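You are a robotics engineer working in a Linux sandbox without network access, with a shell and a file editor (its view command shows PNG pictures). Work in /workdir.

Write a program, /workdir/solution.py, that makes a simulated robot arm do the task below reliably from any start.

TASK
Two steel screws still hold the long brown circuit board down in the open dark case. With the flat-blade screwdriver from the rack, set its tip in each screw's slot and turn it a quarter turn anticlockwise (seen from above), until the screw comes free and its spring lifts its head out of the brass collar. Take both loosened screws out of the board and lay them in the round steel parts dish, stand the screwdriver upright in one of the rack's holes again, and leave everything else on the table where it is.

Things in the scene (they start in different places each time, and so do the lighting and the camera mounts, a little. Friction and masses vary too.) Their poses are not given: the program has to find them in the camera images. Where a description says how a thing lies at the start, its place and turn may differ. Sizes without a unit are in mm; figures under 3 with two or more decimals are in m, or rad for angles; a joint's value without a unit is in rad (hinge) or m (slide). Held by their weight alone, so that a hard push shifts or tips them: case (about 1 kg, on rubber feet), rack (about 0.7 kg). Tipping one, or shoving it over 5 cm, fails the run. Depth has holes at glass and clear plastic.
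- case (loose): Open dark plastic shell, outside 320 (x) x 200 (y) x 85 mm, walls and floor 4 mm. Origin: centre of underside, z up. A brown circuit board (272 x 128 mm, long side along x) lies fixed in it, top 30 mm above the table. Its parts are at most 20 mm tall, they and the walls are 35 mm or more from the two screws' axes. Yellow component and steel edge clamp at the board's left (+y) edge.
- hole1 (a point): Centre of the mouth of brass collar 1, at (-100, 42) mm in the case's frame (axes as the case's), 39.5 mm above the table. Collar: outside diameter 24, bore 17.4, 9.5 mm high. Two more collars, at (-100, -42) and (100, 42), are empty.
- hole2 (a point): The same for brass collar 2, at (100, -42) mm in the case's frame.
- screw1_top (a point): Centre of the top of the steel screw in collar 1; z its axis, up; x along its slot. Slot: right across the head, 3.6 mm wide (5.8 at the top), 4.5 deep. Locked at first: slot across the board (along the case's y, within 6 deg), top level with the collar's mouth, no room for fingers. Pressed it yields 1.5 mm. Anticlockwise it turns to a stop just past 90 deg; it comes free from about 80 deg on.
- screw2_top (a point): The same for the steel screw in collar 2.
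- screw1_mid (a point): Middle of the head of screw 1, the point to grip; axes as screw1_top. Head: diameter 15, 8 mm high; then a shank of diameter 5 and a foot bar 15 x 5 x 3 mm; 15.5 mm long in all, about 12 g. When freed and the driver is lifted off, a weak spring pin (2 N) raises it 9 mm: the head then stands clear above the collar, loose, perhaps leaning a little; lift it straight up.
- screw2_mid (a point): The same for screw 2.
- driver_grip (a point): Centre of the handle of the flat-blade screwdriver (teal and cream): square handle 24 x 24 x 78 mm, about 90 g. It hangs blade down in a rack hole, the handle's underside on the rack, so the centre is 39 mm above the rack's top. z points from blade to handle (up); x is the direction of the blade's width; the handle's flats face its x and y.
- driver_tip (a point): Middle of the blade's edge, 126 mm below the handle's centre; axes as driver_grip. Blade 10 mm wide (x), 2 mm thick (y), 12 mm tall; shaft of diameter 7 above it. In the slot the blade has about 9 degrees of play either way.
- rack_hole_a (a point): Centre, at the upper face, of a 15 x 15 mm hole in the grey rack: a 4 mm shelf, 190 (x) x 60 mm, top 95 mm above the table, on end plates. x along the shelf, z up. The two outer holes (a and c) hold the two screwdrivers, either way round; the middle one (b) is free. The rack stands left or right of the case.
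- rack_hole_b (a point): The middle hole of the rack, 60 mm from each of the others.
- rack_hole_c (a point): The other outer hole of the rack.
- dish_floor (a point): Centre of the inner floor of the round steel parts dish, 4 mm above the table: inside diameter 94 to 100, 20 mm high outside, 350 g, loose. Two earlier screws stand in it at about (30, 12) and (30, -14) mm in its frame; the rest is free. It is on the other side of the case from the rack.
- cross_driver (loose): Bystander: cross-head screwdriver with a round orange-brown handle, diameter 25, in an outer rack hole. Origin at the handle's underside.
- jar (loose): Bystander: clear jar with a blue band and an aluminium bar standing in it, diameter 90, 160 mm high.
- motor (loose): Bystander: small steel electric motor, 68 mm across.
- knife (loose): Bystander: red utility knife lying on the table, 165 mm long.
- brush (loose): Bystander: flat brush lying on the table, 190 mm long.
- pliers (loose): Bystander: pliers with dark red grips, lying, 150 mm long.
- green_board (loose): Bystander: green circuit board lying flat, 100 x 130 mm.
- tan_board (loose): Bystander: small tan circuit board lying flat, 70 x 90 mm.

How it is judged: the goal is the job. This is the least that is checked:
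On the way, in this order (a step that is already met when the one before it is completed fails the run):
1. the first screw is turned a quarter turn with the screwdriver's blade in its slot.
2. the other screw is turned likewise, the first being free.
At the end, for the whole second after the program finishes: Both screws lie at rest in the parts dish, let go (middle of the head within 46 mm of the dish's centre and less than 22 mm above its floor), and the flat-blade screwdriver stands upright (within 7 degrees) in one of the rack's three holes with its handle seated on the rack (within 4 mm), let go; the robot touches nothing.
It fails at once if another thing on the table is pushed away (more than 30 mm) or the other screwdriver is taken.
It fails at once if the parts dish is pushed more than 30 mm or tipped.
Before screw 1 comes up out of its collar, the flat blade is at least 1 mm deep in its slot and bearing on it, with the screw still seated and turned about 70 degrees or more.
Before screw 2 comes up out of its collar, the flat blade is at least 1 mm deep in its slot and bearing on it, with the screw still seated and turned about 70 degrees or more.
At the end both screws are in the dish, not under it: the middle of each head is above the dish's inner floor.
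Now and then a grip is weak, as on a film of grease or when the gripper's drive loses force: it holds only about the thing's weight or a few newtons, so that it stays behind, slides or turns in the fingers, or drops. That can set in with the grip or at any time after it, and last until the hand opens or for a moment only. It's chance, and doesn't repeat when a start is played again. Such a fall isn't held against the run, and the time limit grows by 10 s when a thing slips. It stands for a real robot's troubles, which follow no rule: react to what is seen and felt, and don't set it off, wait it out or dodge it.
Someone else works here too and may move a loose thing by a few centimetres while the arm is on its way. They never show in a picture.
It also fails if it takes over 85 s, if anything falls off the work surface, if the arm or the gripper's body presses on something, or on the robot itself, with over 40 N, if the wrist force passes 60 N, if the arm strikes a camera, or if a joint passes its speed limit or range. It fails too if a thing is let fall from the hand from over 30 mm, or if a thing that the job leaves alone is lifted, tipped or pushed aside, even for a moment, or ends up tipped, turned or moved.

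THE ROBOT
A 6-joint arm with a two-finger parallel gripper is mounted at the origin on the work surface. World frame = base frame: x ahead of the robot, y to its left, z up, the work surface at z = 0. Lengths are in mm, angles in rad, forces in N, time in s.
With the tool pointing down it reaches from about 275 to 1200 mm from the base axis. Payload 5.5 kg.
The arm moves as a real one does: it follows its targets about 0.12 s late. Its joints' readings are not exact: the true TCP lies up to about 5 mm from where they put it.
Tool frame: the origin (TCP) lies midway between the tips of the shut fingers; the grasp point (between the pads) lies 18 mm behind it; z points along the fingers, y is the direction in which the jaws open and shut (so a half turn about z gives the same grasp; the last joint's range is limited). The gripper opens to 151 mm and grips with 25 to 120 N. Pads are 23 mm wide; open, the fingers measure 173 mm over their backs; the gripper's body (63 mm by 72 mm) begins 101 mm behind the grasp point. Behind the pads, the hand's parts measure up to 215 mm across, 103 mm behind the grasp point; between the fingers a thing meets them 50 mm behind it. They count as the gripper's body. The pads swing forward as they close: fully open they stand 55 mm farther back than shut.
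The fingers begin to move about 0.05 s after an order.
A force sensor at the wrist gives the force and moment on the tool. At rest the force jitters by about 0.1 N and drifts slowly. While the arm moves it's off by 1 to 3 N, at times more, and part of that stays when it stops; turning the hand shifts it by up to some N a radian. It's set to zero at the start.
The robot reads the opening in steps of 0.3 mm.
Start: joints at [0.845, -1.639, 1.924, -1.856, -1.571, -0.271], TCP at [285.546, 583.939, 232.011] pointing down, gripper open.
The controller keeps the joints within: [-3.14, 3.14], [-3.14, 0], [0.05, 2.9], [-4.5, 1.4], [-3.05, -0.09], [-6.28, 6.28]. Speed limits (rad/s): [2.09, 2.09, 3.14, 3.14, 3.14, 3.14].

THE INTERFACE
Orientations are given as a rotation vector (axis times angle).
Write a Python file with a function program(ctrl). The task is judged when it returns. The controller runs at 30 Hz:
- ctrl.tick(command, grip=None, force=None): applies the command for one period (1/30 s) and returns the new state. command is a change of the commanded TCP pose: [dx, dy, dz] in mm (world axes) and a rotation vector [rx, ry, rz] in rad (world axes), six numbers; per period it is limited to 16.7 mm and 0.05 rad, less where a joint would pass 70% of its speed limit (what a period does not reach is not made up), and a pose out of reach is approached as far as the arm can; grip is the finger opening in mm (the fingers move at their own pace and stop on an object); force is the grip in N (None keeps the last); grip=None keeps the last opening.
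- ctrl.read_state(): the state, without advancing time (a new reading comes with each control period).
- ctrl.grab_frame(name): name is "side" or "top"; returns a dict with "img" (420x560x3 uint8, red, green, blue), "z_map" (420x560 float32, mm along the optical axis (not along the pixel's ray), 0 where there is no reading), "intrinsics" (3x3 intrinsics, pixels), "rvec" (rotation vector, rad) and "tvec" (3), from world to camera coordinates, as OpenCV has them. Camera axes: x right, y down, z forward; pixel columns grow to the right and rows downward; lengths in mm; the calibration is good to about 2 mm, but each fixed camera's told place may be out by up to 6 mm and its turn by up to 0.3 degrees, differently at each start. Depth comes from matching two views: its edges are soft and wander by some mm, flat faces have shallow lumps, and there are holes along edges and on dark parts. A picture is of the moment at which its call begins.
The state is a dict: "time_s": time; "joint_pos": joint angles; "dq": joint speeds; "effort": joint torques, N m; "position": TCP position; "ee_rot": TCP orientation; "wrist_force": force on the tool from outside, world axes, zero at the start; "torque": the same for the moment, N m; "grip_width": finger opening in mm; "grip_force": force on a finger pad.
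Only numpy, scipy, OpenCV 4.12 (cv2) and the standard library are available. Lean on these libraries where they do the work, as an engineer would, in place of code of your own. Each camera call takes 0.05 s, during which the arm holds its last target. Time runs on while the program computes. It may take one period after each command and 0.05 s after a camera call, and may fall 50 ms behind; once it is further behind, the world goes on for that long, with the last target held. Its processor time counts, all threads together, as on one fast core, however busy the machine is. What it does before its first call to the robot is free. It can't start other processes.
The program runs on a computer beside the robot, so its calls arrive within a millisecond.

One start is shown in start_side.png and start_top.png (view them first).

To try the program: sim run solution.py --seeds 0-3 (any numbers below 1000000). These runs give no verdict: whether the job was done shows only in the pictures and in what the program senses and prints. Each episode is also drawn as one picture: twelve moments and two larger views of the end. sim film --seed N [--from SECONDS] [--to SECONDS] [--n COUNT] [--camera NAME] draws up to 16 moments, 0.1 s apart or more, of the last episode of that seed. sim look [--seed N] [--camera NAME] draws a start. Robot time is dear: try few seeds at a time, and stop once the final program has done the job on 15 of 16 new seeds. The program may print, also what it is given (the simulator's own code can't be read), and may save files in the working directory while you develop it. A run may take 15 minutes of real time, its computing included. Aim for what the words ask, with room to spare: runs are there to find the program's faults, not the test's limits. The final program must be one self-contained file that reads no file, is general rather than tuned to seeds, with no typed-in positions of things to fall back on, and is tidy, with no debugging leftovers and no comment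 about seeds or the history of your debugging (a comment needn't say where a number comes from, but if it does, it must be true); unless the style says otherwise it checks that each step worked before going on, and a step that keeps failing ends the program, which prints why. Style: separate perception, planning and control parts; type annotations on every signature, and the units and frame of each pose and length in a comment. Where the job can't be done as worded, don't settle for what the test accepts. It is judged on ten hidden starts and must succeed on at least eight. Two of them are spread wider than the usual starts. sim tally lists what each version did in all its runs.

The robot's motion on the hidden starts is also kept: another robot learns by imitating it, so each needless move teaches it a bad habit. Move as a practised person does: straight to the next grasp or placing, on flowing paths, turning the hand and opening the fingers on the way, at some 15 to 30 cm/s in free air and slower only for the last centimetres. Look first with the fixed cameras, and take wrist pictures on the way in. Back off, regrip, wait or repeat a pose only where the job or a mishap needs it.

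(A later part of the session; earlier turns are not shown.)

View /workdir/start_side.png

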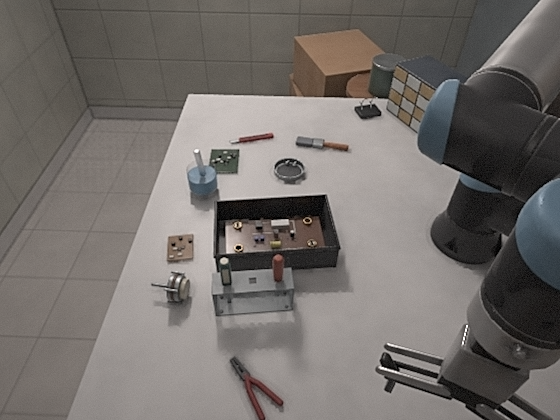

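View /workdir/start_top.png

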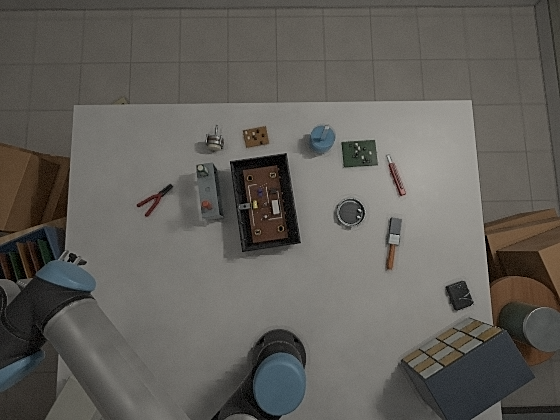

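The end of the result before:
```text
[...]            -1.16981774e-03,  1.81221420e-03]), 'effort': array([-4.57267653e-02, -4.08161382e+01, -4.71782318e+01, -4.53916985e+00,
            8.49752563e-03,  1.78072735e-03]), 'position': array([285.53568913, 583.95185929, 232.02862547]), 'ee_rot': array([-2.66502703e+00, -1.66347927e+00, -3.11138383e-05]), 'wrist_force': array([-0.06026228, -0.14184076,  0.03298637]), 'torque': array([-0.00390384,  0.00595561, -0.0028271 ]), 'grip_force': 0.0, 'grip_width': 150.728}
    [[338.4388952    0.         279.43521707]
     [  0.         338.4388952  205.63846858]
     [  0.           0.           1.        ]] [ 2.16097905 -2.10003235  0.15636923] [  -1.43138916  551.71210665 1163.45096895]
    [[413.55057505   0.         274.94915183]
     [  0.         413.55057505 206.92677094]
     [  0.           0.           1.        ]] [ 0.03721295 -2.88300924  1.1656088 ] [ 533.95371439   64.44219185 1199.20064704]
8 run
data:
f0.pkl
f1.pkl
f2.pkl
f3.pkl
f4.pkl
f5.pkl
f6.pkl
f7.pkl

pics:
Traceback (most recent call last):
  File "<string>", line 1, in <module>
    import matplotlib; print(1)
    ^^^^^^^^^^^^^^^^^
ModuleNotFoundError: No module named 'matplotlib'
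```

```bash
cd /workdir; cat > vis.py <<'E'
import numpy as np, pickle, cv2
def cloud(f):
    K=f['intrinsics'];z=f['z_map'];v,u=np.mgrid[:420,:560]
    P=np.stack([(u-K[0,2])/K[0,0]*z,(v-K[1,2])/K[1,1]*z,z],-1)
    R=cv2.Rodrigues(np.array(f['rvec'],float))[0]
    W=(P-f['tvec'])@R
    W[z==0]=np.nan
    return W
def hm(W,lo=-10,hi=190):
    h=np.nan_to_num((W[...,2]-lo)/(hi-lo)*255,nan=0).clip(0,255).astype(np.uint8)
    c=cv2.applyColorMap(h,cv2.COLORMAP_TURBO); c[np.isnan(W[...,2])]=0
    return c
if __name__=='__main__':
    T=[];S=[]
    for i in range(8):
        fr,s=pickle.load(open(f'data/f{i}.pkl','rb'))
        T.append(fr[0]['img'][80:320,100:460,::-1]);S.append(fr[1]['img'][100:380,100:460,::-1])
    cv2.imwrite('pics/t.png',cv2.resize(np.vstack([np.hstack(T[:4]),np.hstack(T[4:]),np.hstack(S[:4]),np.hstack(S[4:])]),None,fx=1.3,fy=1.3))
    fr,s=pickle.load(open(f'data/f2.pkl','rb'))
    a=fr[0];b=fr[1]
    up=lambda x:cv2.resize(x,None,fx=4,fy=4,interpolation=cv2.INTER_NEAREST)
    cv2.imwrite('pics/z.png',np.vstack([np.hstack([up(a['img'][130:270,170:390,::-1]),up(hm(cloud(a))[130:270,170:390])]),np.hstack([up(b['img'][150:330,160:380,::-1]),up(hm(cloud(b))[150:330,160:380])])]))
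E
python3 vis.py
```

View /workdir/pics/t.png

View /workdir/pics/z.png

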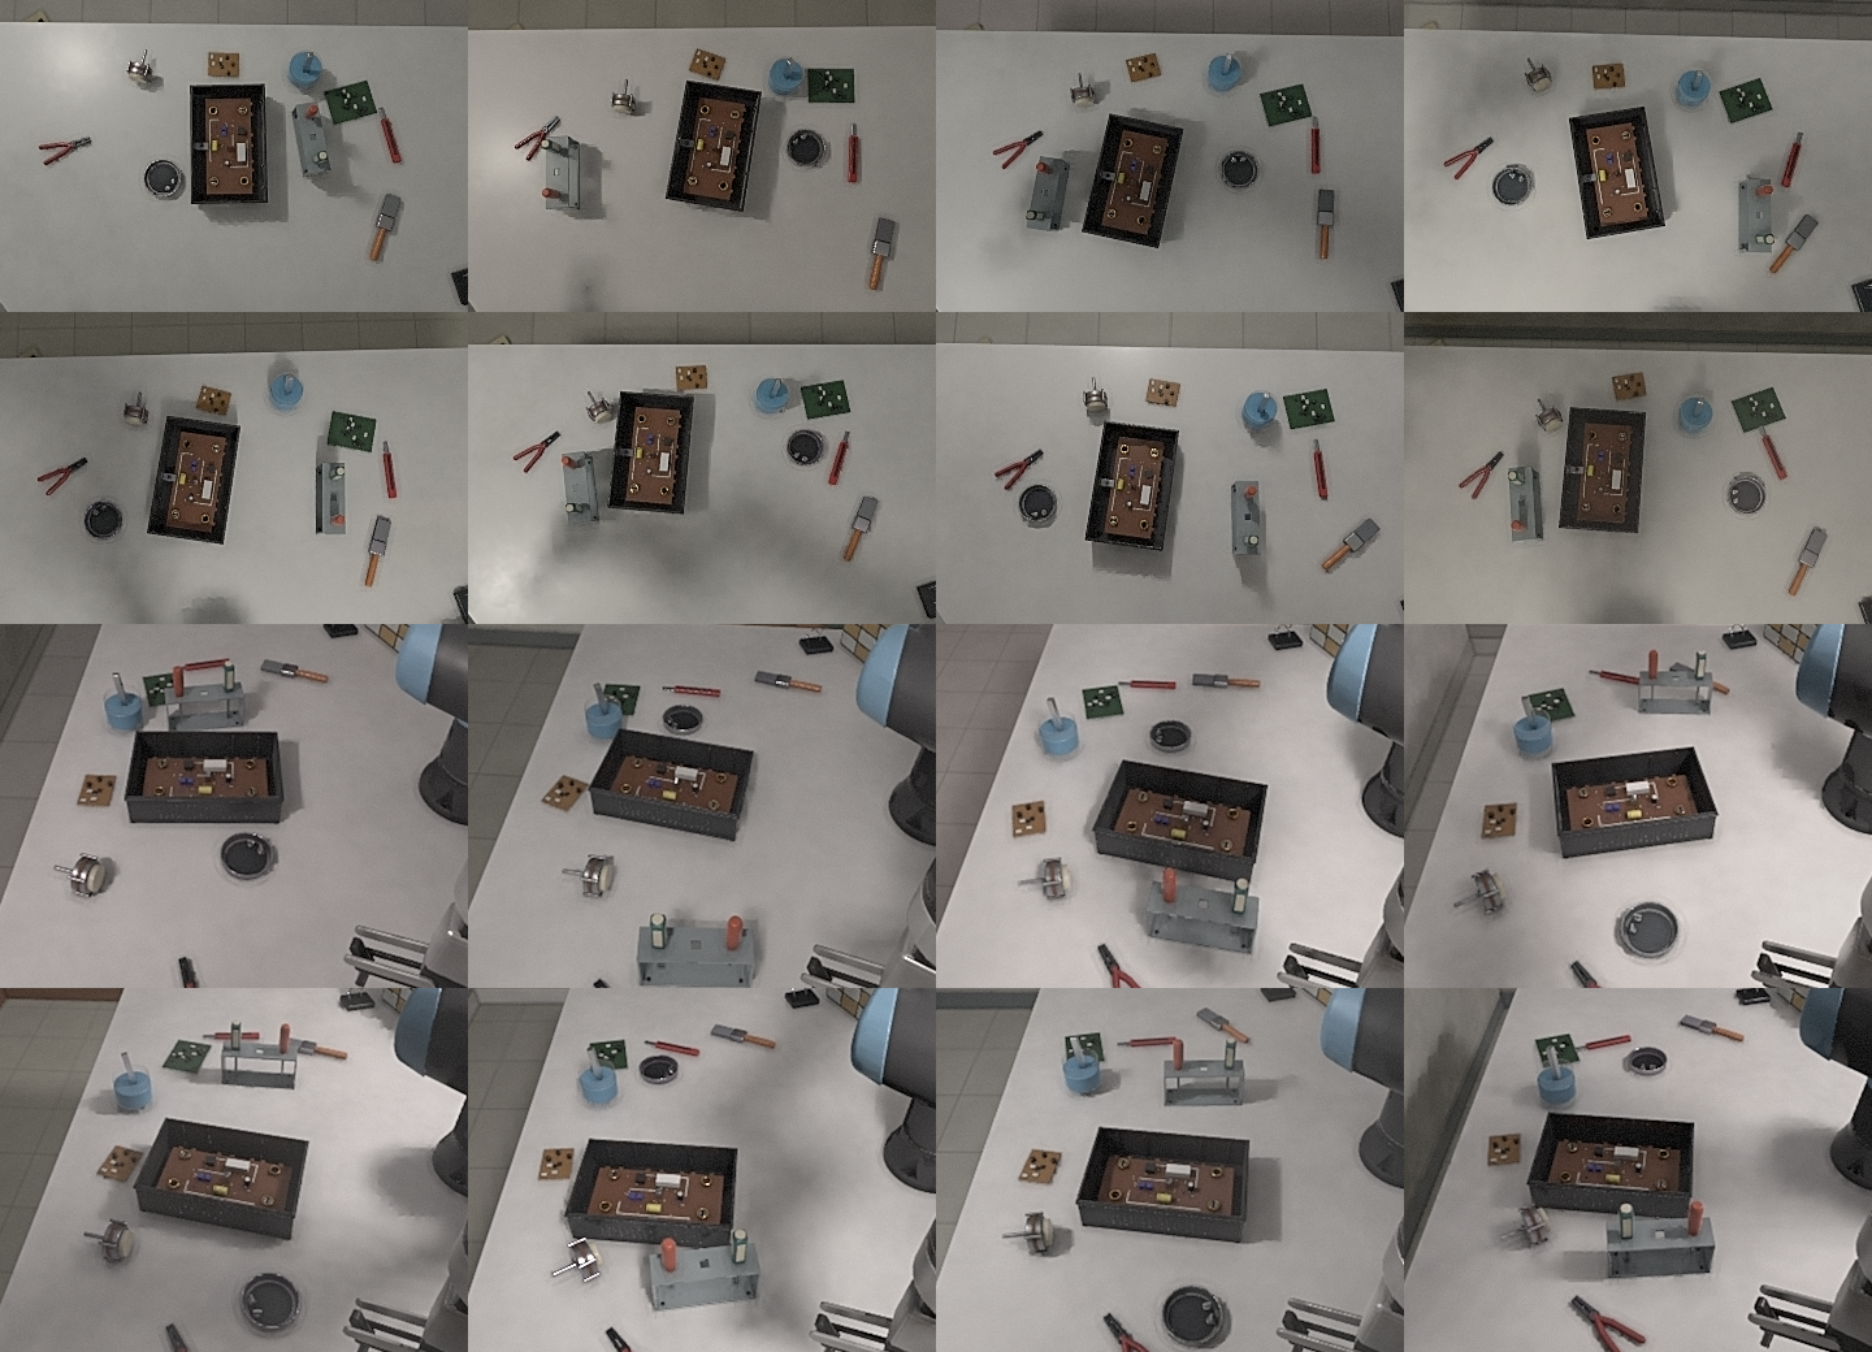

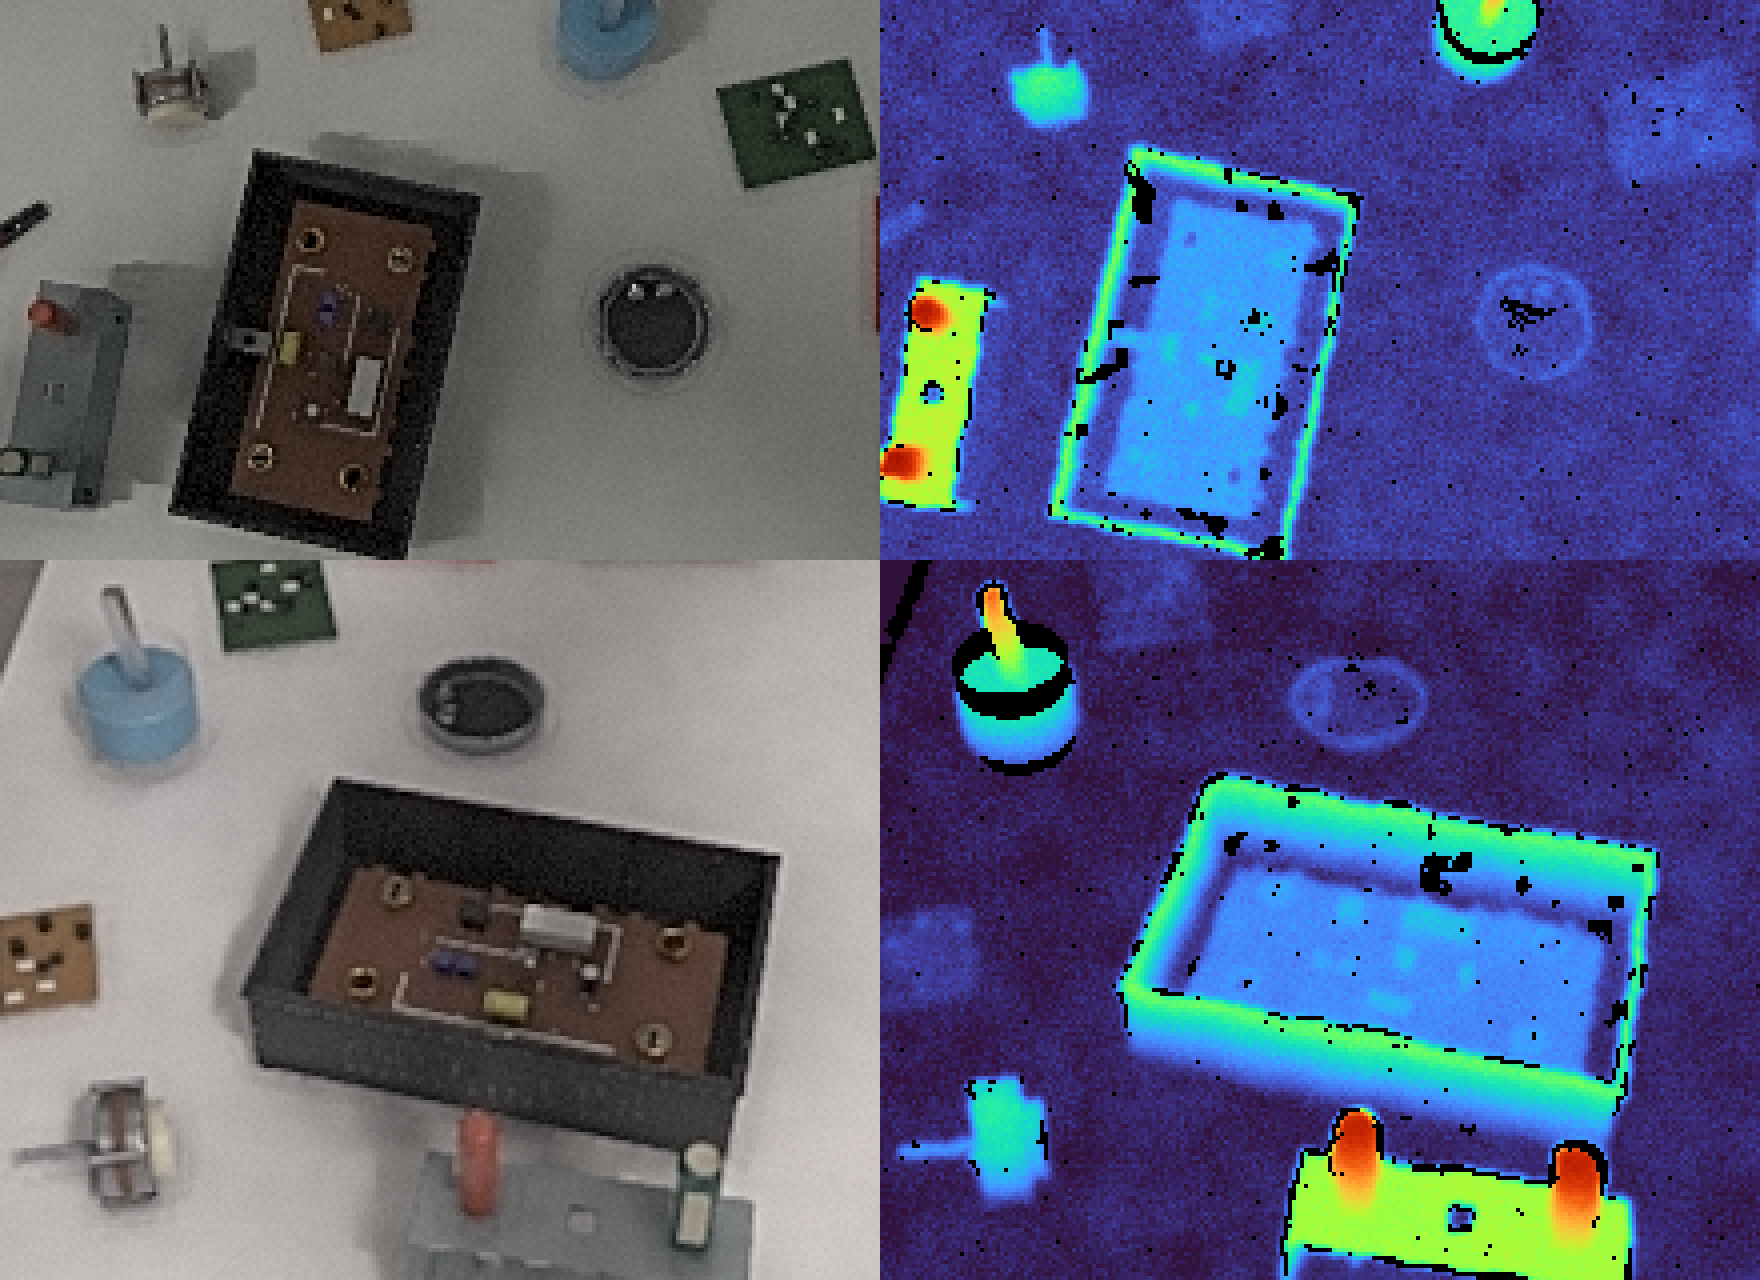

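```bash
cd /workdir; cat > a1.py <<'E'
from vis import *
np.set_printoptions(precision=3,suppress=True)
tiles=[];tt=[];res=[]
for i in range(8):
    fr,s=pickle.load(open(f'data/f{i}.pkl','rb'))
    for k in (0,1):
        f=fr[k];W=cloud(f);R=cv2.Rodrigues(f['rvec'])[0];C=-R.T@f['tvec']
        m=(abs(W[...,2])<15)&(W[...,0]>150)&(W[...,0]<850)&(abs(W[...,1])<600)
        P=W[m];w=np.ones(len(P),bool)
        for _ in range(5):
            A=np.c_[P[:,:2]-[550,0],np.ones(len(P))];c=np.linalg.lstsq(A[w],P[w,2],rcond=None)[0];r=P[:,2]-A@c;w=abs(r)<2.5*r[w].std()
        W2=cloud(fr[k+2]);d=(W-W2)[...,2][m]
        print(i,k,C,np.degrees(c[:2]),c[2],r[w].std(),np.nanstd(d[w])/1.414,(f['img'].astype(float)-fr[k+2]['img'])[m].std()/1.414)
        if i<2:
            for WW in (W,W2):
                rr=WW[...,2]-((WW[...,0]-550)*c[0]+WW[...,1]*c[1]+c[2]);X=WW.copy();X[...,2]=cv2.blur(np.nan_to_num(rr),(5,5));res.append(hm(X,-4,4))
    W=cloud(fr[0]);im=fr[0]['img'].astype(int)
    m=(W[...,2]>155)&(W[...,2]<185)&(W[...,0]>380)&(W[...,0]<800)&(abs(W[...,1])<450)&(im[...,0]-im[...,1]<12)&(im[...,1]-im[...,2]>6)
    n,l,st,_=cv2.connectedComponentsWithStats(m.astype(np.uint8));p=np.median(W[l==1+st[1:,4].argmax()],0);print(p)
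    for k,L in ((0,tt),(1,tiles)):
        f=fr[k];u=cv2.projectPoints(np.array([[p[0],p[1],140. if k==0 else 95]]),f['rvec'],f['tvec'],f['intrinsics'],None)[0].ravel().astype(int)
        a=np.mean([fr[k+j]['img'] for j in (0,2,4)],0)
        h=12 if k==0 else 30
        L.append(cv2.resize((a[u[1]-h:u[1]+h,u[0]-12:u[0]+12,::-1]*1.3).clip(0,255).astype(np.uint8),None,fx=10,fy=10,interpolation=cv2.INTER_CUBIC))
cv2.imwrite('pics/h.png',np.vstack([np.hstack(tt),np.hstack(tiles)]))
cv2.imwrite('pics/r.png',np.vstack([np.hstack(res[:4]),np.hstack(res[4:])]))
E
python3 a1.py
```

View /workdir/pics/h.png

View /workdir/pics/r.png

```text
0 0 [ 399.872  -17.435 1262.532] [-0.023 -0.273] 3.9709061463931192 2.7809363831578953 2.5616961628773245 2.1769139058666434
0 1 [513.048 820.949 916.392] [ 0.047 -0.298] 3.954717525544609 2.020180112766375 1.842970597725709 2.1355627151004164
[ 533.445 -229.045  173.7  ]
1 0 [ 370.967  -13.92  1229.622] [0.053 0.053] 2.166515322090637 2.634538217518904 2.4687040830882436 2.3061872446983958
1 1 [497.109 818.786 927.54 ] [0.271 0.062] 0.04589919452187842 2.1107505434441833 1.9114788267587182 2.1186710676199922
[570.79  399.771 172.51 ]
2 0 [ 373.789   -5.937 1246.488] [-0.12  -0.028] 0.8579249080808489 2.7033469282561504 2.5298246253706833 2.3910810630954287
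2 1 [495.631 810.442 923.595] [-0.238  0.058] -5.50429245579403 2.097693422780044 1.9346834885087716 2.129908039101585
[399.988 330.081 175.361]
3 0 [ 373.148   14.739 1228.376] [0.021 0.249] -6.802149580912737 2.6899812357342623 2.505320086792987 2.114356341323053
3 1 [512.109 807.876 919.418] [-0.124 -0.072] 1.551878683244877 2.1351606042443114 1.9067753196782777 2.044372506449021
Traceback (most recent call last):
  File "/workdir/a1.py", line 19, in <module>
    n,l,st,_=cv2.connectedComponentsWithStats(m.astype(np.uint8));p=np.median(W[l==1+st[1:,4].argmax()],0);print(p)
                                                                                     ~~~~~~~~~~~~~~~^^
ValueError: attempt to get argmax of an empty sequence
```

```text
The path /workdir/pics/h.png does not exist. Please provide a valid path.
```

```text
The path /workdir/pics/r.png does not exist. Please provide a valid path.
```

```bash
cd /workdir; sed -i 's/>155)&(W\[...,2\]<185)/>150+c0)\&(W[...,2]<185+c0)/; s/&(im\[...,1\]-im\[...,2\]>6)/\&(im[...,2]-im[...,0]<5)/; s/        if i<2:/        if k==0: c0=c[2]\n        if i<2:/; s/>380)/>330)/; s/<800)/<720)/' a1.py; python3 a1.py
```

View /workdir/pics/h.png

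View /workdir/pics/r.png

```text
0 0 [ 399.872  -17.435 1262.532] [-0.023 -0.273] 3.9709061463931192 2.7809363831578953 2.5616961628773245 2.1769139058666434
0 1 [513.048 820.949 916.392] [ 0.047 -0.298] 3.954717525544609 2.020180112766375 1.842970597725709 2.1355627151004164
[ 533.596 -229.045  173.371]
1 0 [ 370.967  -13.92  1229.622] [0.053 0.053] 2.166515322090637 2.634538217518904 2.4687040830882436 2.3061872446983958
1 1 [497.109 818.786 927.54 ] [0.271 0.062] 0.04589919452187842 2.1107505434441833 1.9114788267587182 2.1186710676199922
[569.531 397.313 168.573]
2 0 [ 373.789   -5.937 1246.488] [-0.12  -0.028] 0.8579249080808489 2.7033469282561504 2.5298246253706833 2.3910810630954287
2 1 [495.631 810.442 923.595] [-0.238  0.058] -5.50429245579403 2.097693422780044 1.9346834885087716 2.129908039101585
[399.988 324.902 169.69 ]
3 0 [ 373.148   14.739 1228.376] [0.021 0.249] -6.802149580912737 2.6899812357342623 2.505320086792987 2.114356341323053
3 1 [512.109 807.876 919.418] [-0.124 -0.072] 1.551878683244877 2.1351606042443114 1.9067753196782777 2.044372506449021
[ 356.244 -324.271  162.599]
4 0 [ 389.838  -14.436 1252.161] [-0.013  0.063] -9.049955924458512 2.716868991432797 2.5464805418941103 2.1804783311254985
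4 1 [488.647 819.358 917.523] [-0.12   0.075] -3.8399267156484083 2.120792438205326 1.9432094816900352 2.1346242913800006
[ 549.249 -278.799  159.104]
5 0 [ 376.988   -6.208 1259.845] [ 0.072 -0.016] 0.8752773159402243 2.757813072061448 2.5649268405776398 2.1597273500050624
5 1 [502.056 807.431 937.705] [0.125 0.095] 2.968616293529447 2.1389318509636728 1.969322764618981 2.0616397495893852
[445.587 307.626 169.009]
6 0 [ 358.011   -6.057 1236.85 ] [ 0.243 -0.056] -1.8325303936968134 2.7237873919454434 2.5287880209768208 2.171097221201041
6 1 [488.271 804.515 917.436] [-0.015 -0.063] 4.2635681593892745 2.0906965799151984 1.902903330774589 2.1184925780007835
[ 379.826 -192.768  165.199]
7 0 [ 368.798   -1.309 1226.564] [ 0.144 -0.175] 0.8852560007516044 2.665827373660691 2.477221075266629 2.0470770011510644
7 1 [497.16  834.164 910.148] [ 0.262 -0.105] 5.255395118945107 2.028625829079475 1.8440944624746687 2.088034670782869
[534.044 286.154 170.042]
```

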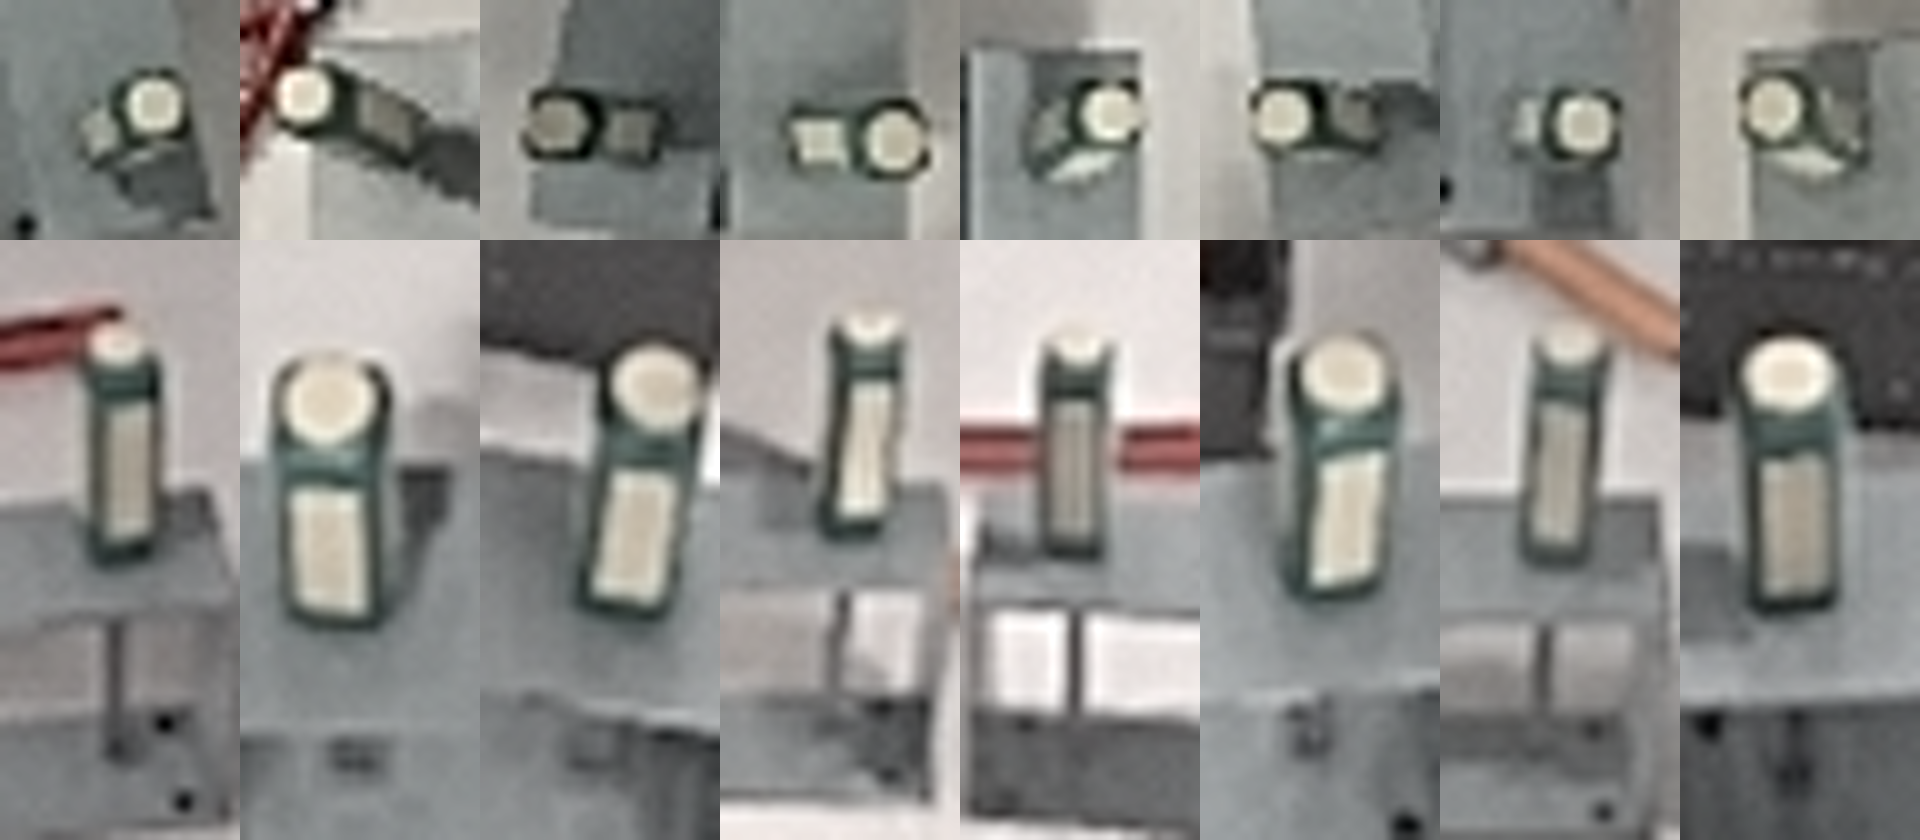

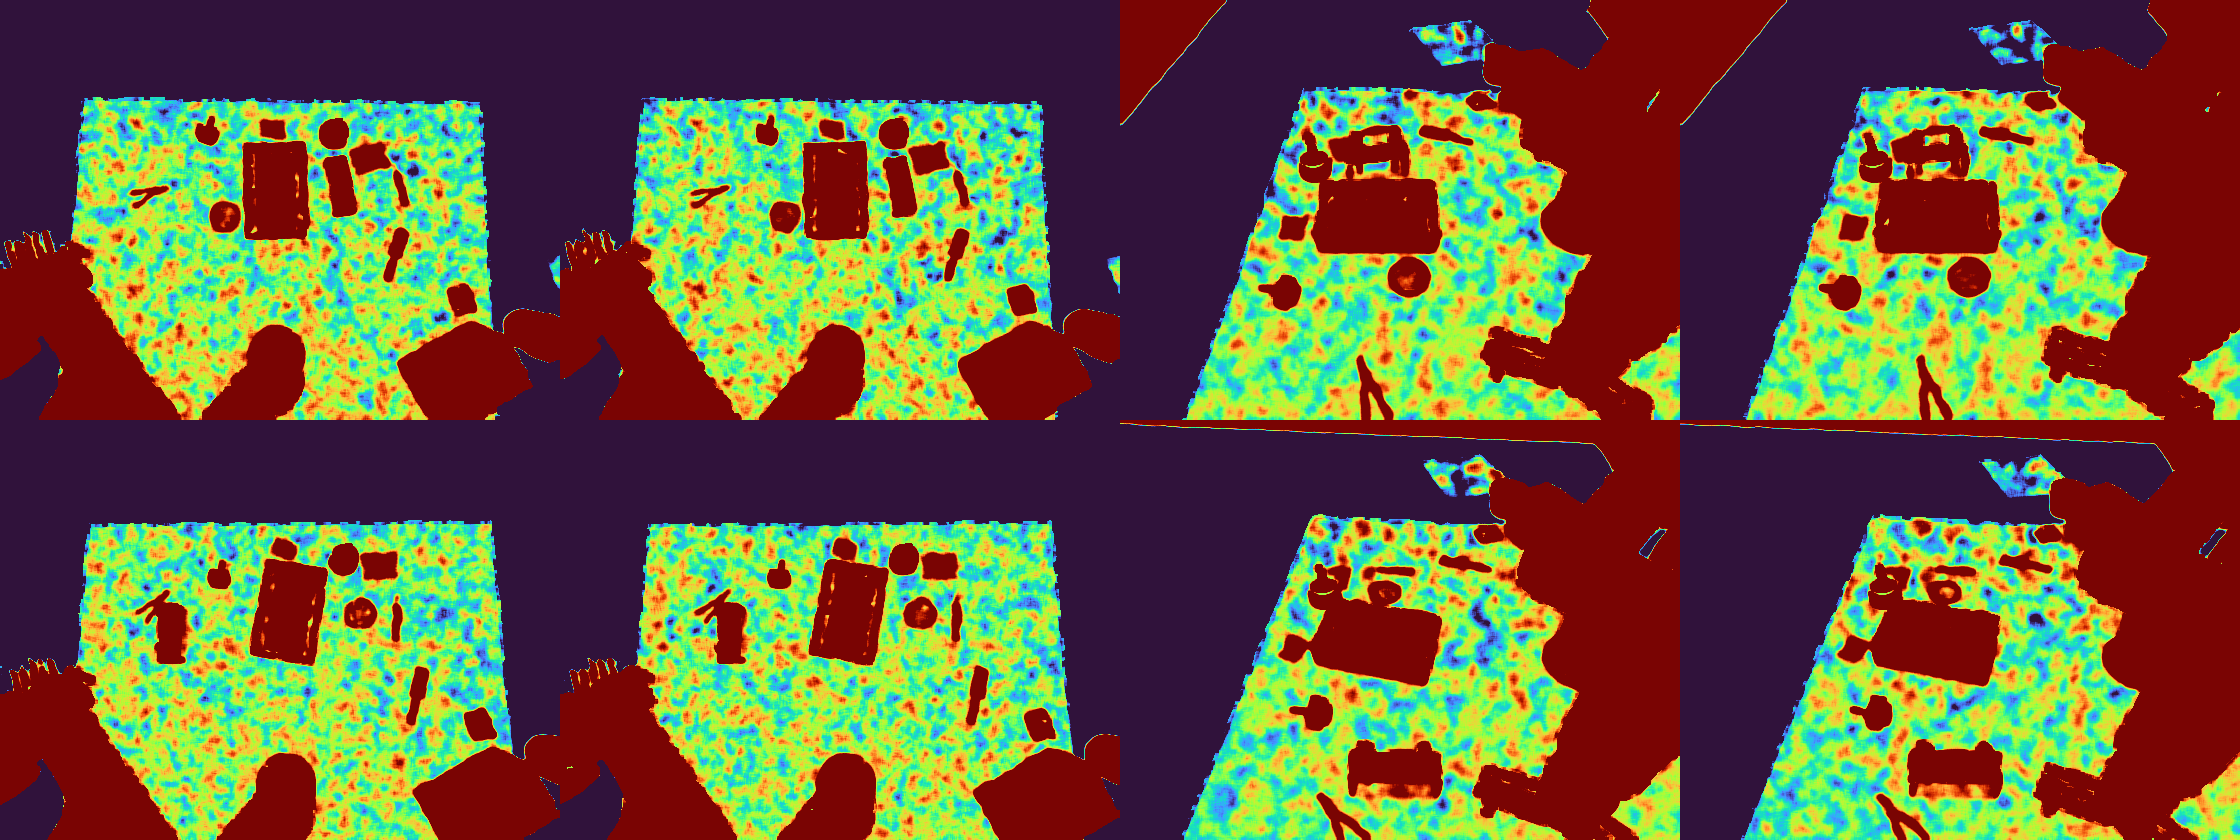

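```bash
cd /workdir; cat > perc.py <<'E'
from __future__ import annotations
import numpy as np, cv2, pickle, time
from scipy.spatial.transform import Rotation
from scipy import ndimage, optimize
np.set_printoptions(precision=2,suppress=True,linewidth=200)
def rot2(a): return np.array([[np.cos(a),-np.sin(a)],[np.sin(a),np.cos(a)]])
class Camera:
    def __init__(s,f):
        s.K=np.array(f['intrinsics'],float); s.R=cv2.Rodrigues(np.array(f['rvec'],float))[0]; s.C=-s.R.T@f['tvec']
        v,u=np.mgrid[:420,:560]
        s.cr=np.stack([(u-s.K[0,2])/s.K[0,0],(v-s.K[1,2])/s.K[1,1],np.ones_like(u)],-1).astype(np.float32)
        z=f['z_map'][::3,::3];P=((s.cr[::3,::3]*z[...,None])@s.R+s.C)[z>0]
        P=P[(abs(P[:,2])<20)&(P[:,0]>150)&(P[:,0]<850)&(abs(P[:,1])<600)]
        A=np.c_[P[:,:2]-s.C[:2],np.ones(len(P))];w=np.ones(len(P),bool)
        for _ in range(5):
            c=np.linalg.lstsq(A[w],P[w,2],rcond=None)[0];r=P[:,2]-A@c;w=abs(r)<2.5*r[w].std()
        Q=Rotation.from_rotvec([-c[1],c[0],0]).as_matrix()
        s.R=s.R@Q.T; s.C[2]-=c[2]
        s.rays=(s.cr@s.R.astype(np.float32))
    def project(s,P):
        q=(np.asarray(P)-s.C)@s.R.T@s.K.T
        return q[...,:2]/q[...,2:]
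class View:
    def __init__(s,cam,f):
        s.cam=cam;s.img=f['img'].astype(np.float32);z=f['z_map']
        s.z=np.where(z>0,z,np.nan).astype(np.float32)
        s.h=s.z*cam.rays[...,2]+np.float32(cam.C[2])
    def pts(s,m): return s.cam.rays[m]*s.z[m][:,None]+s.cam.C
    def ortho(s,im,c,yaw,h,size,step,interp=cv2.INTER_LINEAR):
        n=(np.array(size)/step).astype(int)+1
        M=np.zeros((3,3));M[:2,:2]=rot2(yaw)*step;M[:2,2]=c-rot2(yaw)@((n-1)/2*step);M[2,2]=h;M[:,2]-=s.cam.C
        return cv2.warpPerspective(im,s.cam.K@s.cam.R@M,tuple(n),flags=interp|cv2.WARP_INVERSE_MAP)
E
cat > a2.py <<'E'
from perc import *
T=[]
for i in range(8):
    fr,s=pickle.load(open(f'data/f{i}.pkl','rb'))
    V=[View(Camera(f),f) for f in fr[:2]]
    v=V[0];im=v.img
    m=(abs(v.h-30)<8)&(im[...,0]>1.25*im[...,1])
    m=cv2.morphologyEx(m.astype(np.uint8),cv2.MORPH_CLOSE,np.ones((3,3)))
    n,l,st,_=cv2.connectedComponentsWithStats(m);m=(l==1+st[1:,4].argmax())&(v.z>0)
    (c,sz,a)=cv2.minAreaRect(v.pts(m)[:,:2].astype(np.float32));a=np.radians((a+45)%90-45);print(c,sz,np.degrees(a))
    T.append(np.hstack([w.ortho(w.img,np.array(c),a,39.5,(290,150),0.62,cv2.INTER_CUBIC) for w in V]))
cv2.imwrite('pics/o.png',(np.vstack([np.hstack(T[k:k+2]) for k in (0,2,4,6)])[...,::-1]*1.5).clip(0,255))
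E
python3 a2.py
```

View /workdir/pics/o.png

```text
(577.9090576171875, 10.44091796875) (271.4894104003906, 130.06752014160156) 1.651484489440918
(588.88134765625, -13.651153564453125) (133.88685607910156, 273.2536315917969) -10.732032775878906
(503.545166015625, 92.03652954101562) (136.03311157226562, 274.0439147949219) -11.986961364746094
(523.939697265625, 38.49940490722656) (275.68389892578125, 132.70823669433594) 9.878252983093262
(556.12890625, 91.10298919677734) (134.73817443847656, 272.4609069824219) -9.597999572753906
(603.99365234375, 124.47405242919922) (127.70179748535156, 271.58514404296875) -5.546440124511719
(517.2230224609375, 112.00341796875) (134.89927673339844, 272.65069580078125) -6.6328277587890625
(573.9429321289062, 79.90718841552734) (126.7286605834961, 270.5728759765625) -3.506134033203125
[ WARN:0@0.942] global loadsave.cpp:1063 imwrite_ Unsupported depth image for selected encoder is fallbacked to CV_8U.
```

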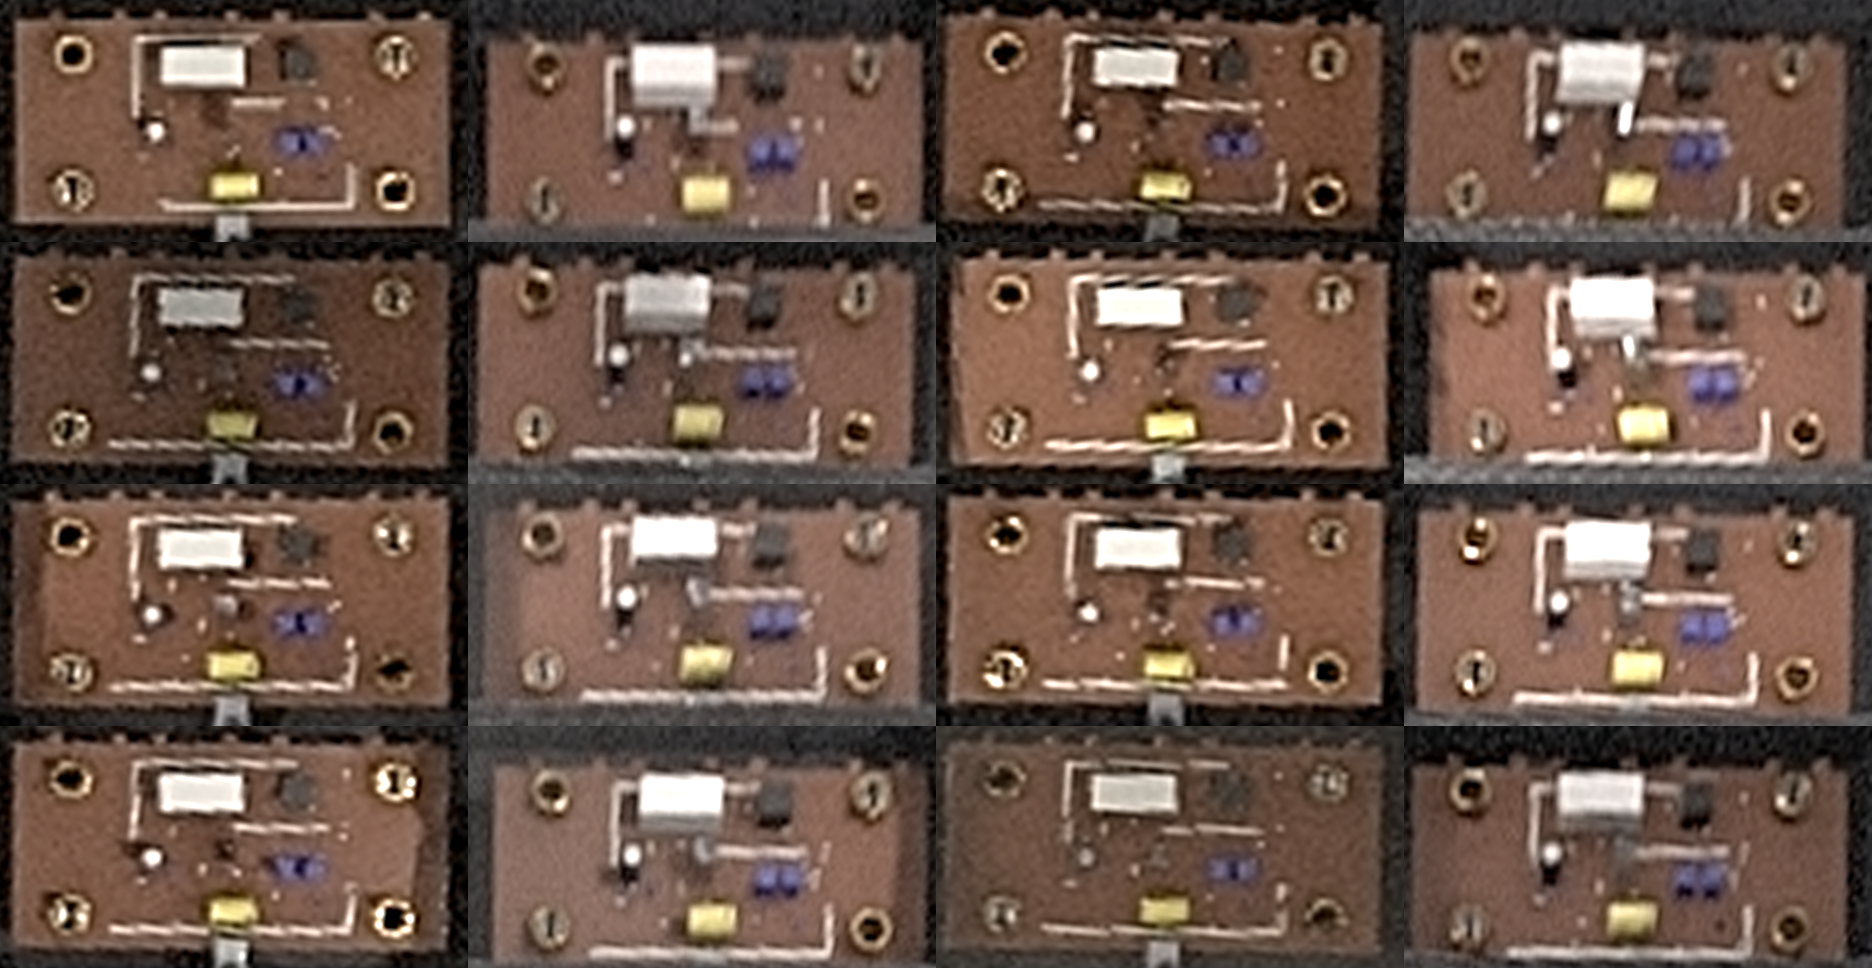

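```bash
cd /workdir; cat >> perc.py <<'E'
COLLARS=np.array([[-100,42],[100,-42],[-100,-42],[100,42.]])
def grid(size,step):
    n=(np.array(size)/step).astype(int)+1
    return np.meshgrid((np.arange(n[0])-(n[0]-1)/2)*step,(np.arange(n[1])-(n[1]-1)/2)*step)
def peak(S):
    j,i=np.unravel_index(S.argmax(),S.shape);o=np.array([i,j],float)
    def sub(a,b,c): 
        d=a-2*b+c; return 0.5*(a-c)/d if d<0 else 0
    if 0<i<S.shape[1]-1:o[0]+=sub(*S[j,i-1:i+2])
    if 0<j<S.shape[0]-1:o[1]+=sub(*S[j-1:j+2,i])
    return o-(np.array(S.shape[::-1])-1)/2,float(S[j,i])
def match_slab(v,ev,h,size,c,span,yaws,step):
    ext=np.array(size)+32
    gx,gy=grid(ext,step);d=np.maximum(abs(gx)-size[0]/2,abs(gy)-size[1]/2)
    T=np.clip(-d/step,-1,1).astype(np.float32)
    res=[]
    for a in yaws:
        E=v.ortho(ev,c,a,h,ext+2*np.array(span),step)
        o,sc=peak(cv2.matchTemplate(E,T,cv2.TM_CCORR));res.append((sc/T.size,a,c+rot2(a)@o*step))
    k=int(np.argmax([r[0] for r in res]));sc,a,p=res[k]
    a=yaws[0]+(peak(np.array([[r[0] for r in res]]))[0][0]+(len(yaws)-1)/2)*(yaws[1]-yaws[0])
    return p,a,sc
def evidence(v,h,tol,ok=True):
    with np.errstate(invalid='ignore'):
        on=abs(v.h-h)<tol
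        return (on&ok).astype(np.float32)-(v.h<h-tol)
def board(v,c,span,yaws,step):
    brown=v.img[...,0]>1.18*v.img[...,1]
    ev=np.where(brown&(abs(v.h-33)<12),1,np.where((v.h<22),-1,0)).astype(np.float32)
    return match_slab(v,ev,30,(272,128),c,span,yaws,step)
def shelf(v,c,span,yaws,step):
    return match_slab(v,evidence(v,95,7),95,(190,60),c,span,yaws,step)
def ring_maps(v,c,yaw,span,step=1.):
    gx,gy=grid((36,36),step);r=np.hypot(gx,gy)
    ring=np.exp(-.5*((r-10.4)/1.6)**2);out=np.exp(-.5*((r-15)/1.6)**2)+.7*np.exp(-.5*((r-6.5)/1.6)**2)
    T=(ring/ring.sum()-out/out.sum()).astype(np.float32)
    M=[]
    for q in COLLARS:
        p=c+rot2(yaw)@q
        im=v.ortho(v.img,p,yaw,39.5,(36+2*span,)*2,step,cv2.INTER_CUBIC)
        g=np.log(np.maximum(im[...,1],0)+10);m=np.median(g);g=np.clip(g-m,-.5,.5)
        M.append(cv2.matchTemplate(g,T,cv2.TM_CCORR))
    return M
def collars(v,c,yaw,span=10):
    M=ring_maps(v,c,yaw,span)
    best=[]
    das=np.radians(np.arange(-3,3.1,.5))
    for da in das:
        S=0
        for m,q in zip(M,COLLARS):
            o=rot2(da)@q-q
            S=S+cv2.warpAffine(m,np.array([[1,0,o[0]],[0,1,o[1]]]),m.shape[::-1],flags=cv2.INTER_LINEAR|cv2.WARP_INVERSE_MAP)
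        best.append(peak(S))
    k=int(np.argmax([b[1] for b in best]));o=best[k][0]
    da=peak(np.array([[b[1] for b in best]]))[0][0]*np.radians(.5)
    each=np.array([np.r_[peak(m)[0]-o-(rot2(da)@q-q),peak(m)[1]] for m,q in zip(M,COLLARS)])
    return c+rot2(yaw)@o,yaw+da,best[k][1]/4,each
E
cat > a3.py <<'E'
from perc import *
for i in range(8):
    fr,s=pickle.load(open(f'data/f{i}.pkl','rb'))
    for f in fr[:4]:
        v=View(Camera(f),f);t=time.time()
        p,a,sc=board(v,np.array([550,0.]),(300,400),np.radians(np.arange(-40,41,8)),8)
        p,a,sc=board(v,p,(16,16),a+np.radians(np.arange(-6,7,2)),2)
        t1=time.time()
        p2,a2,s2,e=collars(v,p,a);t2=time.time()
        q,b,sq=shelf(v,np.array([550,0.]),(300,560),np.radians(np.arange(-40,41,8)),8)
        q,b,sq=shelf(v,q,(16,16),b+np.radians(np.arange(-6,7,2)),2)
        print(i,p,'%.1f %.2f'%(np.degrees(a),sc),p2,'%.2f %.2f'%(np.degrees(a2),s2),e.ravel(),'|',q,'%.1f %.2f'%(np.degrees(b),sq),'%.3f %.3f'%(t1-t,t2-t1))
E
python3 a3.py
```

```text
0 [578.92  11.05] 2.1 0.78 [578.28  11.79] 1.93 0.41 [ 0.37 -0.11  0.34 -0.18 -0.01  0.34 -0.22  0.09  0.51  0.11 -0.13  0.49] | [ 594.85 -215.37] 10.9 0.68 0.022 0.004
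0 [581.56  13.29] 2.1 0.62 [580.8   17.09] 1.89 0.22 [ 0.75  0.15  0.15  0.06 -0.43  0.21  0.17  0.24  0.29 -0.61 -0.06  0.26] | [ 595.36 -209.79] 10.4 0.62 0.012 0.003
0 [579.17  10.44] 2.1 0.79 [579.16  11.36] 1.94 0.41 [ 0.51 -0.14  0.33 -0.41  0.06  0.33 -0.21  0.11  0.51  0.07 -0.07  0.48] | [ 595.56 -216.29] 10.1 0.68 0.011 0.003
0 [580.44  12.24] 1.6 0.62 [580.1   16.82] 1.81 0.22 [ 0.59 -0.1   0.18  0.61  0.05  0.2   0.21 -0.03  0.3  -0.69  0.08  0.26] | [ 595.66 -209.36] 11.6 0.60 0.012 0.003
1 [587.32 -12.95] -10.3 0.77 [586.26 -10.88] -9.46 0.47 [-0.28  0.24  0.47  0.2  -0.19  0.43 -0.01 -0.23  0.47  0.02  0.08  0.58] | [511.79 400.04] 3.3 0.67 0.015 0.005
1 [585.99 -10.89] -9.6 0.60 [585.05  -7.23] -9.42 0.29 [-0.18 -0.05  0.28 -0.5  -0.04  0.24  0.41 -0.2   0.32 -0.12  0.29  0.35] | [509.39 402.11] 3.1 0.70 0.012 0.004
1 [587.09 -13.76] -9.9 0.78 [585.66 -10.98] -9.51 0.46 [-0.22  0.18  0.47  0.28 -0.13  0.41  0.17 -0.21  0.44 -0.04  0.2   0.56] | [511.51 399.48] 2.9 0.68 0.012 0.003
1 [587.1  -11.43] -9.8 0.62 [585.46  -7.04] -9.44 0.28 [-0.28 -0.15  0.28 -0.34 -0.04  0.23  0.42 -0.01  0.31 -0.13  0.18  0.34] | [511.59 403.19] 3.4 0.68 0.012 0.004
2 [502.47  92.34] -11.6 0.79 [502.04  92.88] -11.40 0.37 [-0.31 -0.16  0.39 -0.42  0.39  0.4   0.09 -0.21  0.32  0.46 -0.    0.44] | [461.27 323.95] -6.9 0.67 0.017 0.005
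2 [501.35  87.21] -10.7 0.65 [500.47  91.41] -10.94 0.29 [-0.12  0.58  0.31 -0.44 -0.46  0.26 -0.1  -0.39  0.31  0.32  0.13  0.31] | [461.76 320.55] -7.1 0.70 0.017 0.005
2 [502.83  92.23] -11.5 0.77 [502.02  93.12] -11.37 0.39 [-0.36 -0.05  0.38 -0.41  0.21  0.42  0.06 -0.28  0.33  0.38  0.04  0.44] | [462.31 325.77] -6.8 0.64 0.017 0.005
2 [500.13  87.11] -10.7 0.65 [499.82  91.57] -10.91 0.29 [ 0.15  0.54  0.31 -0.39 -0.46  0.27 -0.22 -0.43  0.28  0.13  0.06  0.33] | [458.42 321.39] -7.1 0.72 0.018 0.005
3 [523.54  38.34] 10.1 0.81 [524.12  38.6 ] 10.19 0.32 [-1.1  -0.56  0.23  0.75 -0.53  0.29 -0.01  0.03  0.39  0.13  0.32  0.38] | [ 414.52 -336.54] -0.6 0.66 0.012 0.004
3 [530.71  34.86] 10.7 0.63 [527.74  39.42] 10.35 0.26 [ 0.87 -0.27  0.17 -1.21 -0.36  0.28  0.73  0.55  0.28 -0.25 -0.14  0.34] | [ 418.99 -334.8 ] -2.4 0.61 0.012 0.003
3 [524.47  38.7 ] 10.2 0.79 [524.3   38.97] 10.25 0.32 [-1.21 -0.13  0.24  0.79 -0.47  0.29 -0.05 -0.02  0.4   0.23  0.25  0.39] | [ 414.86 -337.72] -0.1 0.66 0.012 0.003
3 [530.61  35.34] 10.7 0.62 [528.07  38.8 ] 10.29 0.26 [ 0.91 -0.31  0.17 -1.11 -0.2   0.29  0.85  0.49  0.28 -0.26 -0.09  0.35] | [ 422.21 -335.73] -1.9 0.59 0.012 0.004
4 [555.78  91.26] -9.5 0.79 [554.71  91.12] -9.73 0.31 [ 0.19  0.1   0.36  0.04  0.07  0.27 -0.15 -0.09  0.48  1.01 -0.7   0.18] | [ 493.03 -279.39] -2.2 0.66 0.011 0.003
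4 [558.95  85.6 ] -10.2 0.64 [557.51  88.79] -9.57 0.29 [-0.05 -0.27  0.25  0.18 -0.45  0.24 -0.16  0.12  0.33  0.04  0.43  0.37] | [ 497.35 -282.1 ] -3.7 0.62 0.012 0.004
4 [556.94  91.1 ] -9.6 0.80 [555.51  90.88] -9.82 0.31 [ 0.05 -0.    0.35  0.22  0.1   0.27 -0.13 -0.14  0.48  0.97 -0.54  0.18] | [ 492.47 -279.75] -2.1 0.65 0.012 0.004
4 [559.26  85.26] -10.2 0.63 [557.47  88.73] -9.53 0.30 [-0.03 -0.18  0.26  0.18 -0.73  0.24 -0.07  0.12  0.34  0.1   0.35  0.38] | [ 501.42 -281.42] -2.9 0.59 0.012 0.003
5 [603.44 122.89] -5.3 0.78 [602.42 123.99] -5.19 0.35 [-0.3  -0.07  0.39 -0.09  0.58  0.25  0.69  0.39  0.34 -0.21 -0.54  0.43] | [506.29 321.74] 7.7 0.65 0.012 0.004
5 [604.35 121.21] -4.7 0.67 [603.35 125.44] -4.68 0.31 [ 0.69 -0.29  0.31 -0.91 -0.27  0.25  0.15  0.27  0.32 -0.2   0.09  0.38] | [504.45 321.43] 6.8 0.69 0.012 0.004
5 [603.12 122.06] -4.8 0.78 [602.62 123.68] -5.09 0.33 [-0.22  0.07  0.4  -0.4   0.43  0.26  0.77  0.72  0.35 -0.2  -0.75  0.43] | [506.88 321.44] 8.1 0.67 0.011 0.003
5 [604.33 120.47] -4.6 0.66 [603.78 125.11] -4.70 0.30 [ 0.56 -0.26  0.3  -0.9  -0.38  0.25  0.02  0.34  0.32 -0.14  0.15  0.37] | [504.96 320.97] 6.5 0.69 0.012 0.003
6 [516.68 111.95] -6.0 0.79 [516.45 113.24] -6.05 0.42 [-0.31  0.02  0.36  0.36 -0.12  0.46 -0.42  0.1   0.41  0.41  0.08  0.47] | [ 435.88 -191.6 ] 1.2 0.67 0.012 0.003
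6 [524.11 115.96] -6.2 0.64 [524.02 119.03] -6.06 0.34 [ 0.82  0.01  0.23 -0.49 -0.38  0.33  0.76 -0.07  0.34 -0.46  0.18  0.5 ] | [ 444.64 -183.48] 3.8 0.61 0.012 0.004
6 [516.13 112.37] -5.7 0.79 [516.75 113.37] -6.00 0.40 [-0.3   0.12  0.35  0.42 -0.25  0.46 -0.53  0.16  0.4   0.46 -0.04  0.47] | [ 436.55 -192.05] 1.3 0.69 0.012 0.004
6 [524.77 115.11] -6.3 0.63 [524.18 118.77] -6.12 0.33 [ 0.84 -0.16  0.23 -0.34 -0.24  0.31  0.84 -0.24  0.35 -0.45  0.19  0.49] | [ 442.8  -184.33] 3.7 0.60 0.012 0.004
7 [572.49  80.84] -2.8 0.80 [571.3   81.62] -2.75 0.21 [-0.24 -0.35  0.19  0.58  0.17  0.22 -0.59  0.08  0.24  0.04 -0.02  0.22] | [474.46 286.86] 7.1 0.69 0.012 0.003
7 [571.57  81.26] -2.9 0.63 [570.1   87.49] -2.82 0.30 [-0.18  0.05  0.2   0.26  0.45  0.31  0.24 -0.03  0.41 -0.2  -0.28  0.29] | [474.88 291.99] 6.5 0.69 0.012 0.004
7 [572.31  80.31] -2.6 0.80 [571.    81.33] -2.69 0.21 [-0.24 -0.37  0.19  0.64  0.02  0.22 -0.62  0.16  0.26  0.2  -0.06  0.21] | [472.88 286.19] 7.2 0.69 0.012 0.003
7 [572.5   83.35] -1.7 0.63 [570.92  87.43] -2.84 0.30 [-0.1   0.21  0.21  0.31  0.47  0.32  0.23 -0.04  0.42 -0.26 -0.3   0.29] | [476.49 292.58] 6.4 0.70 0.012 0.003
```

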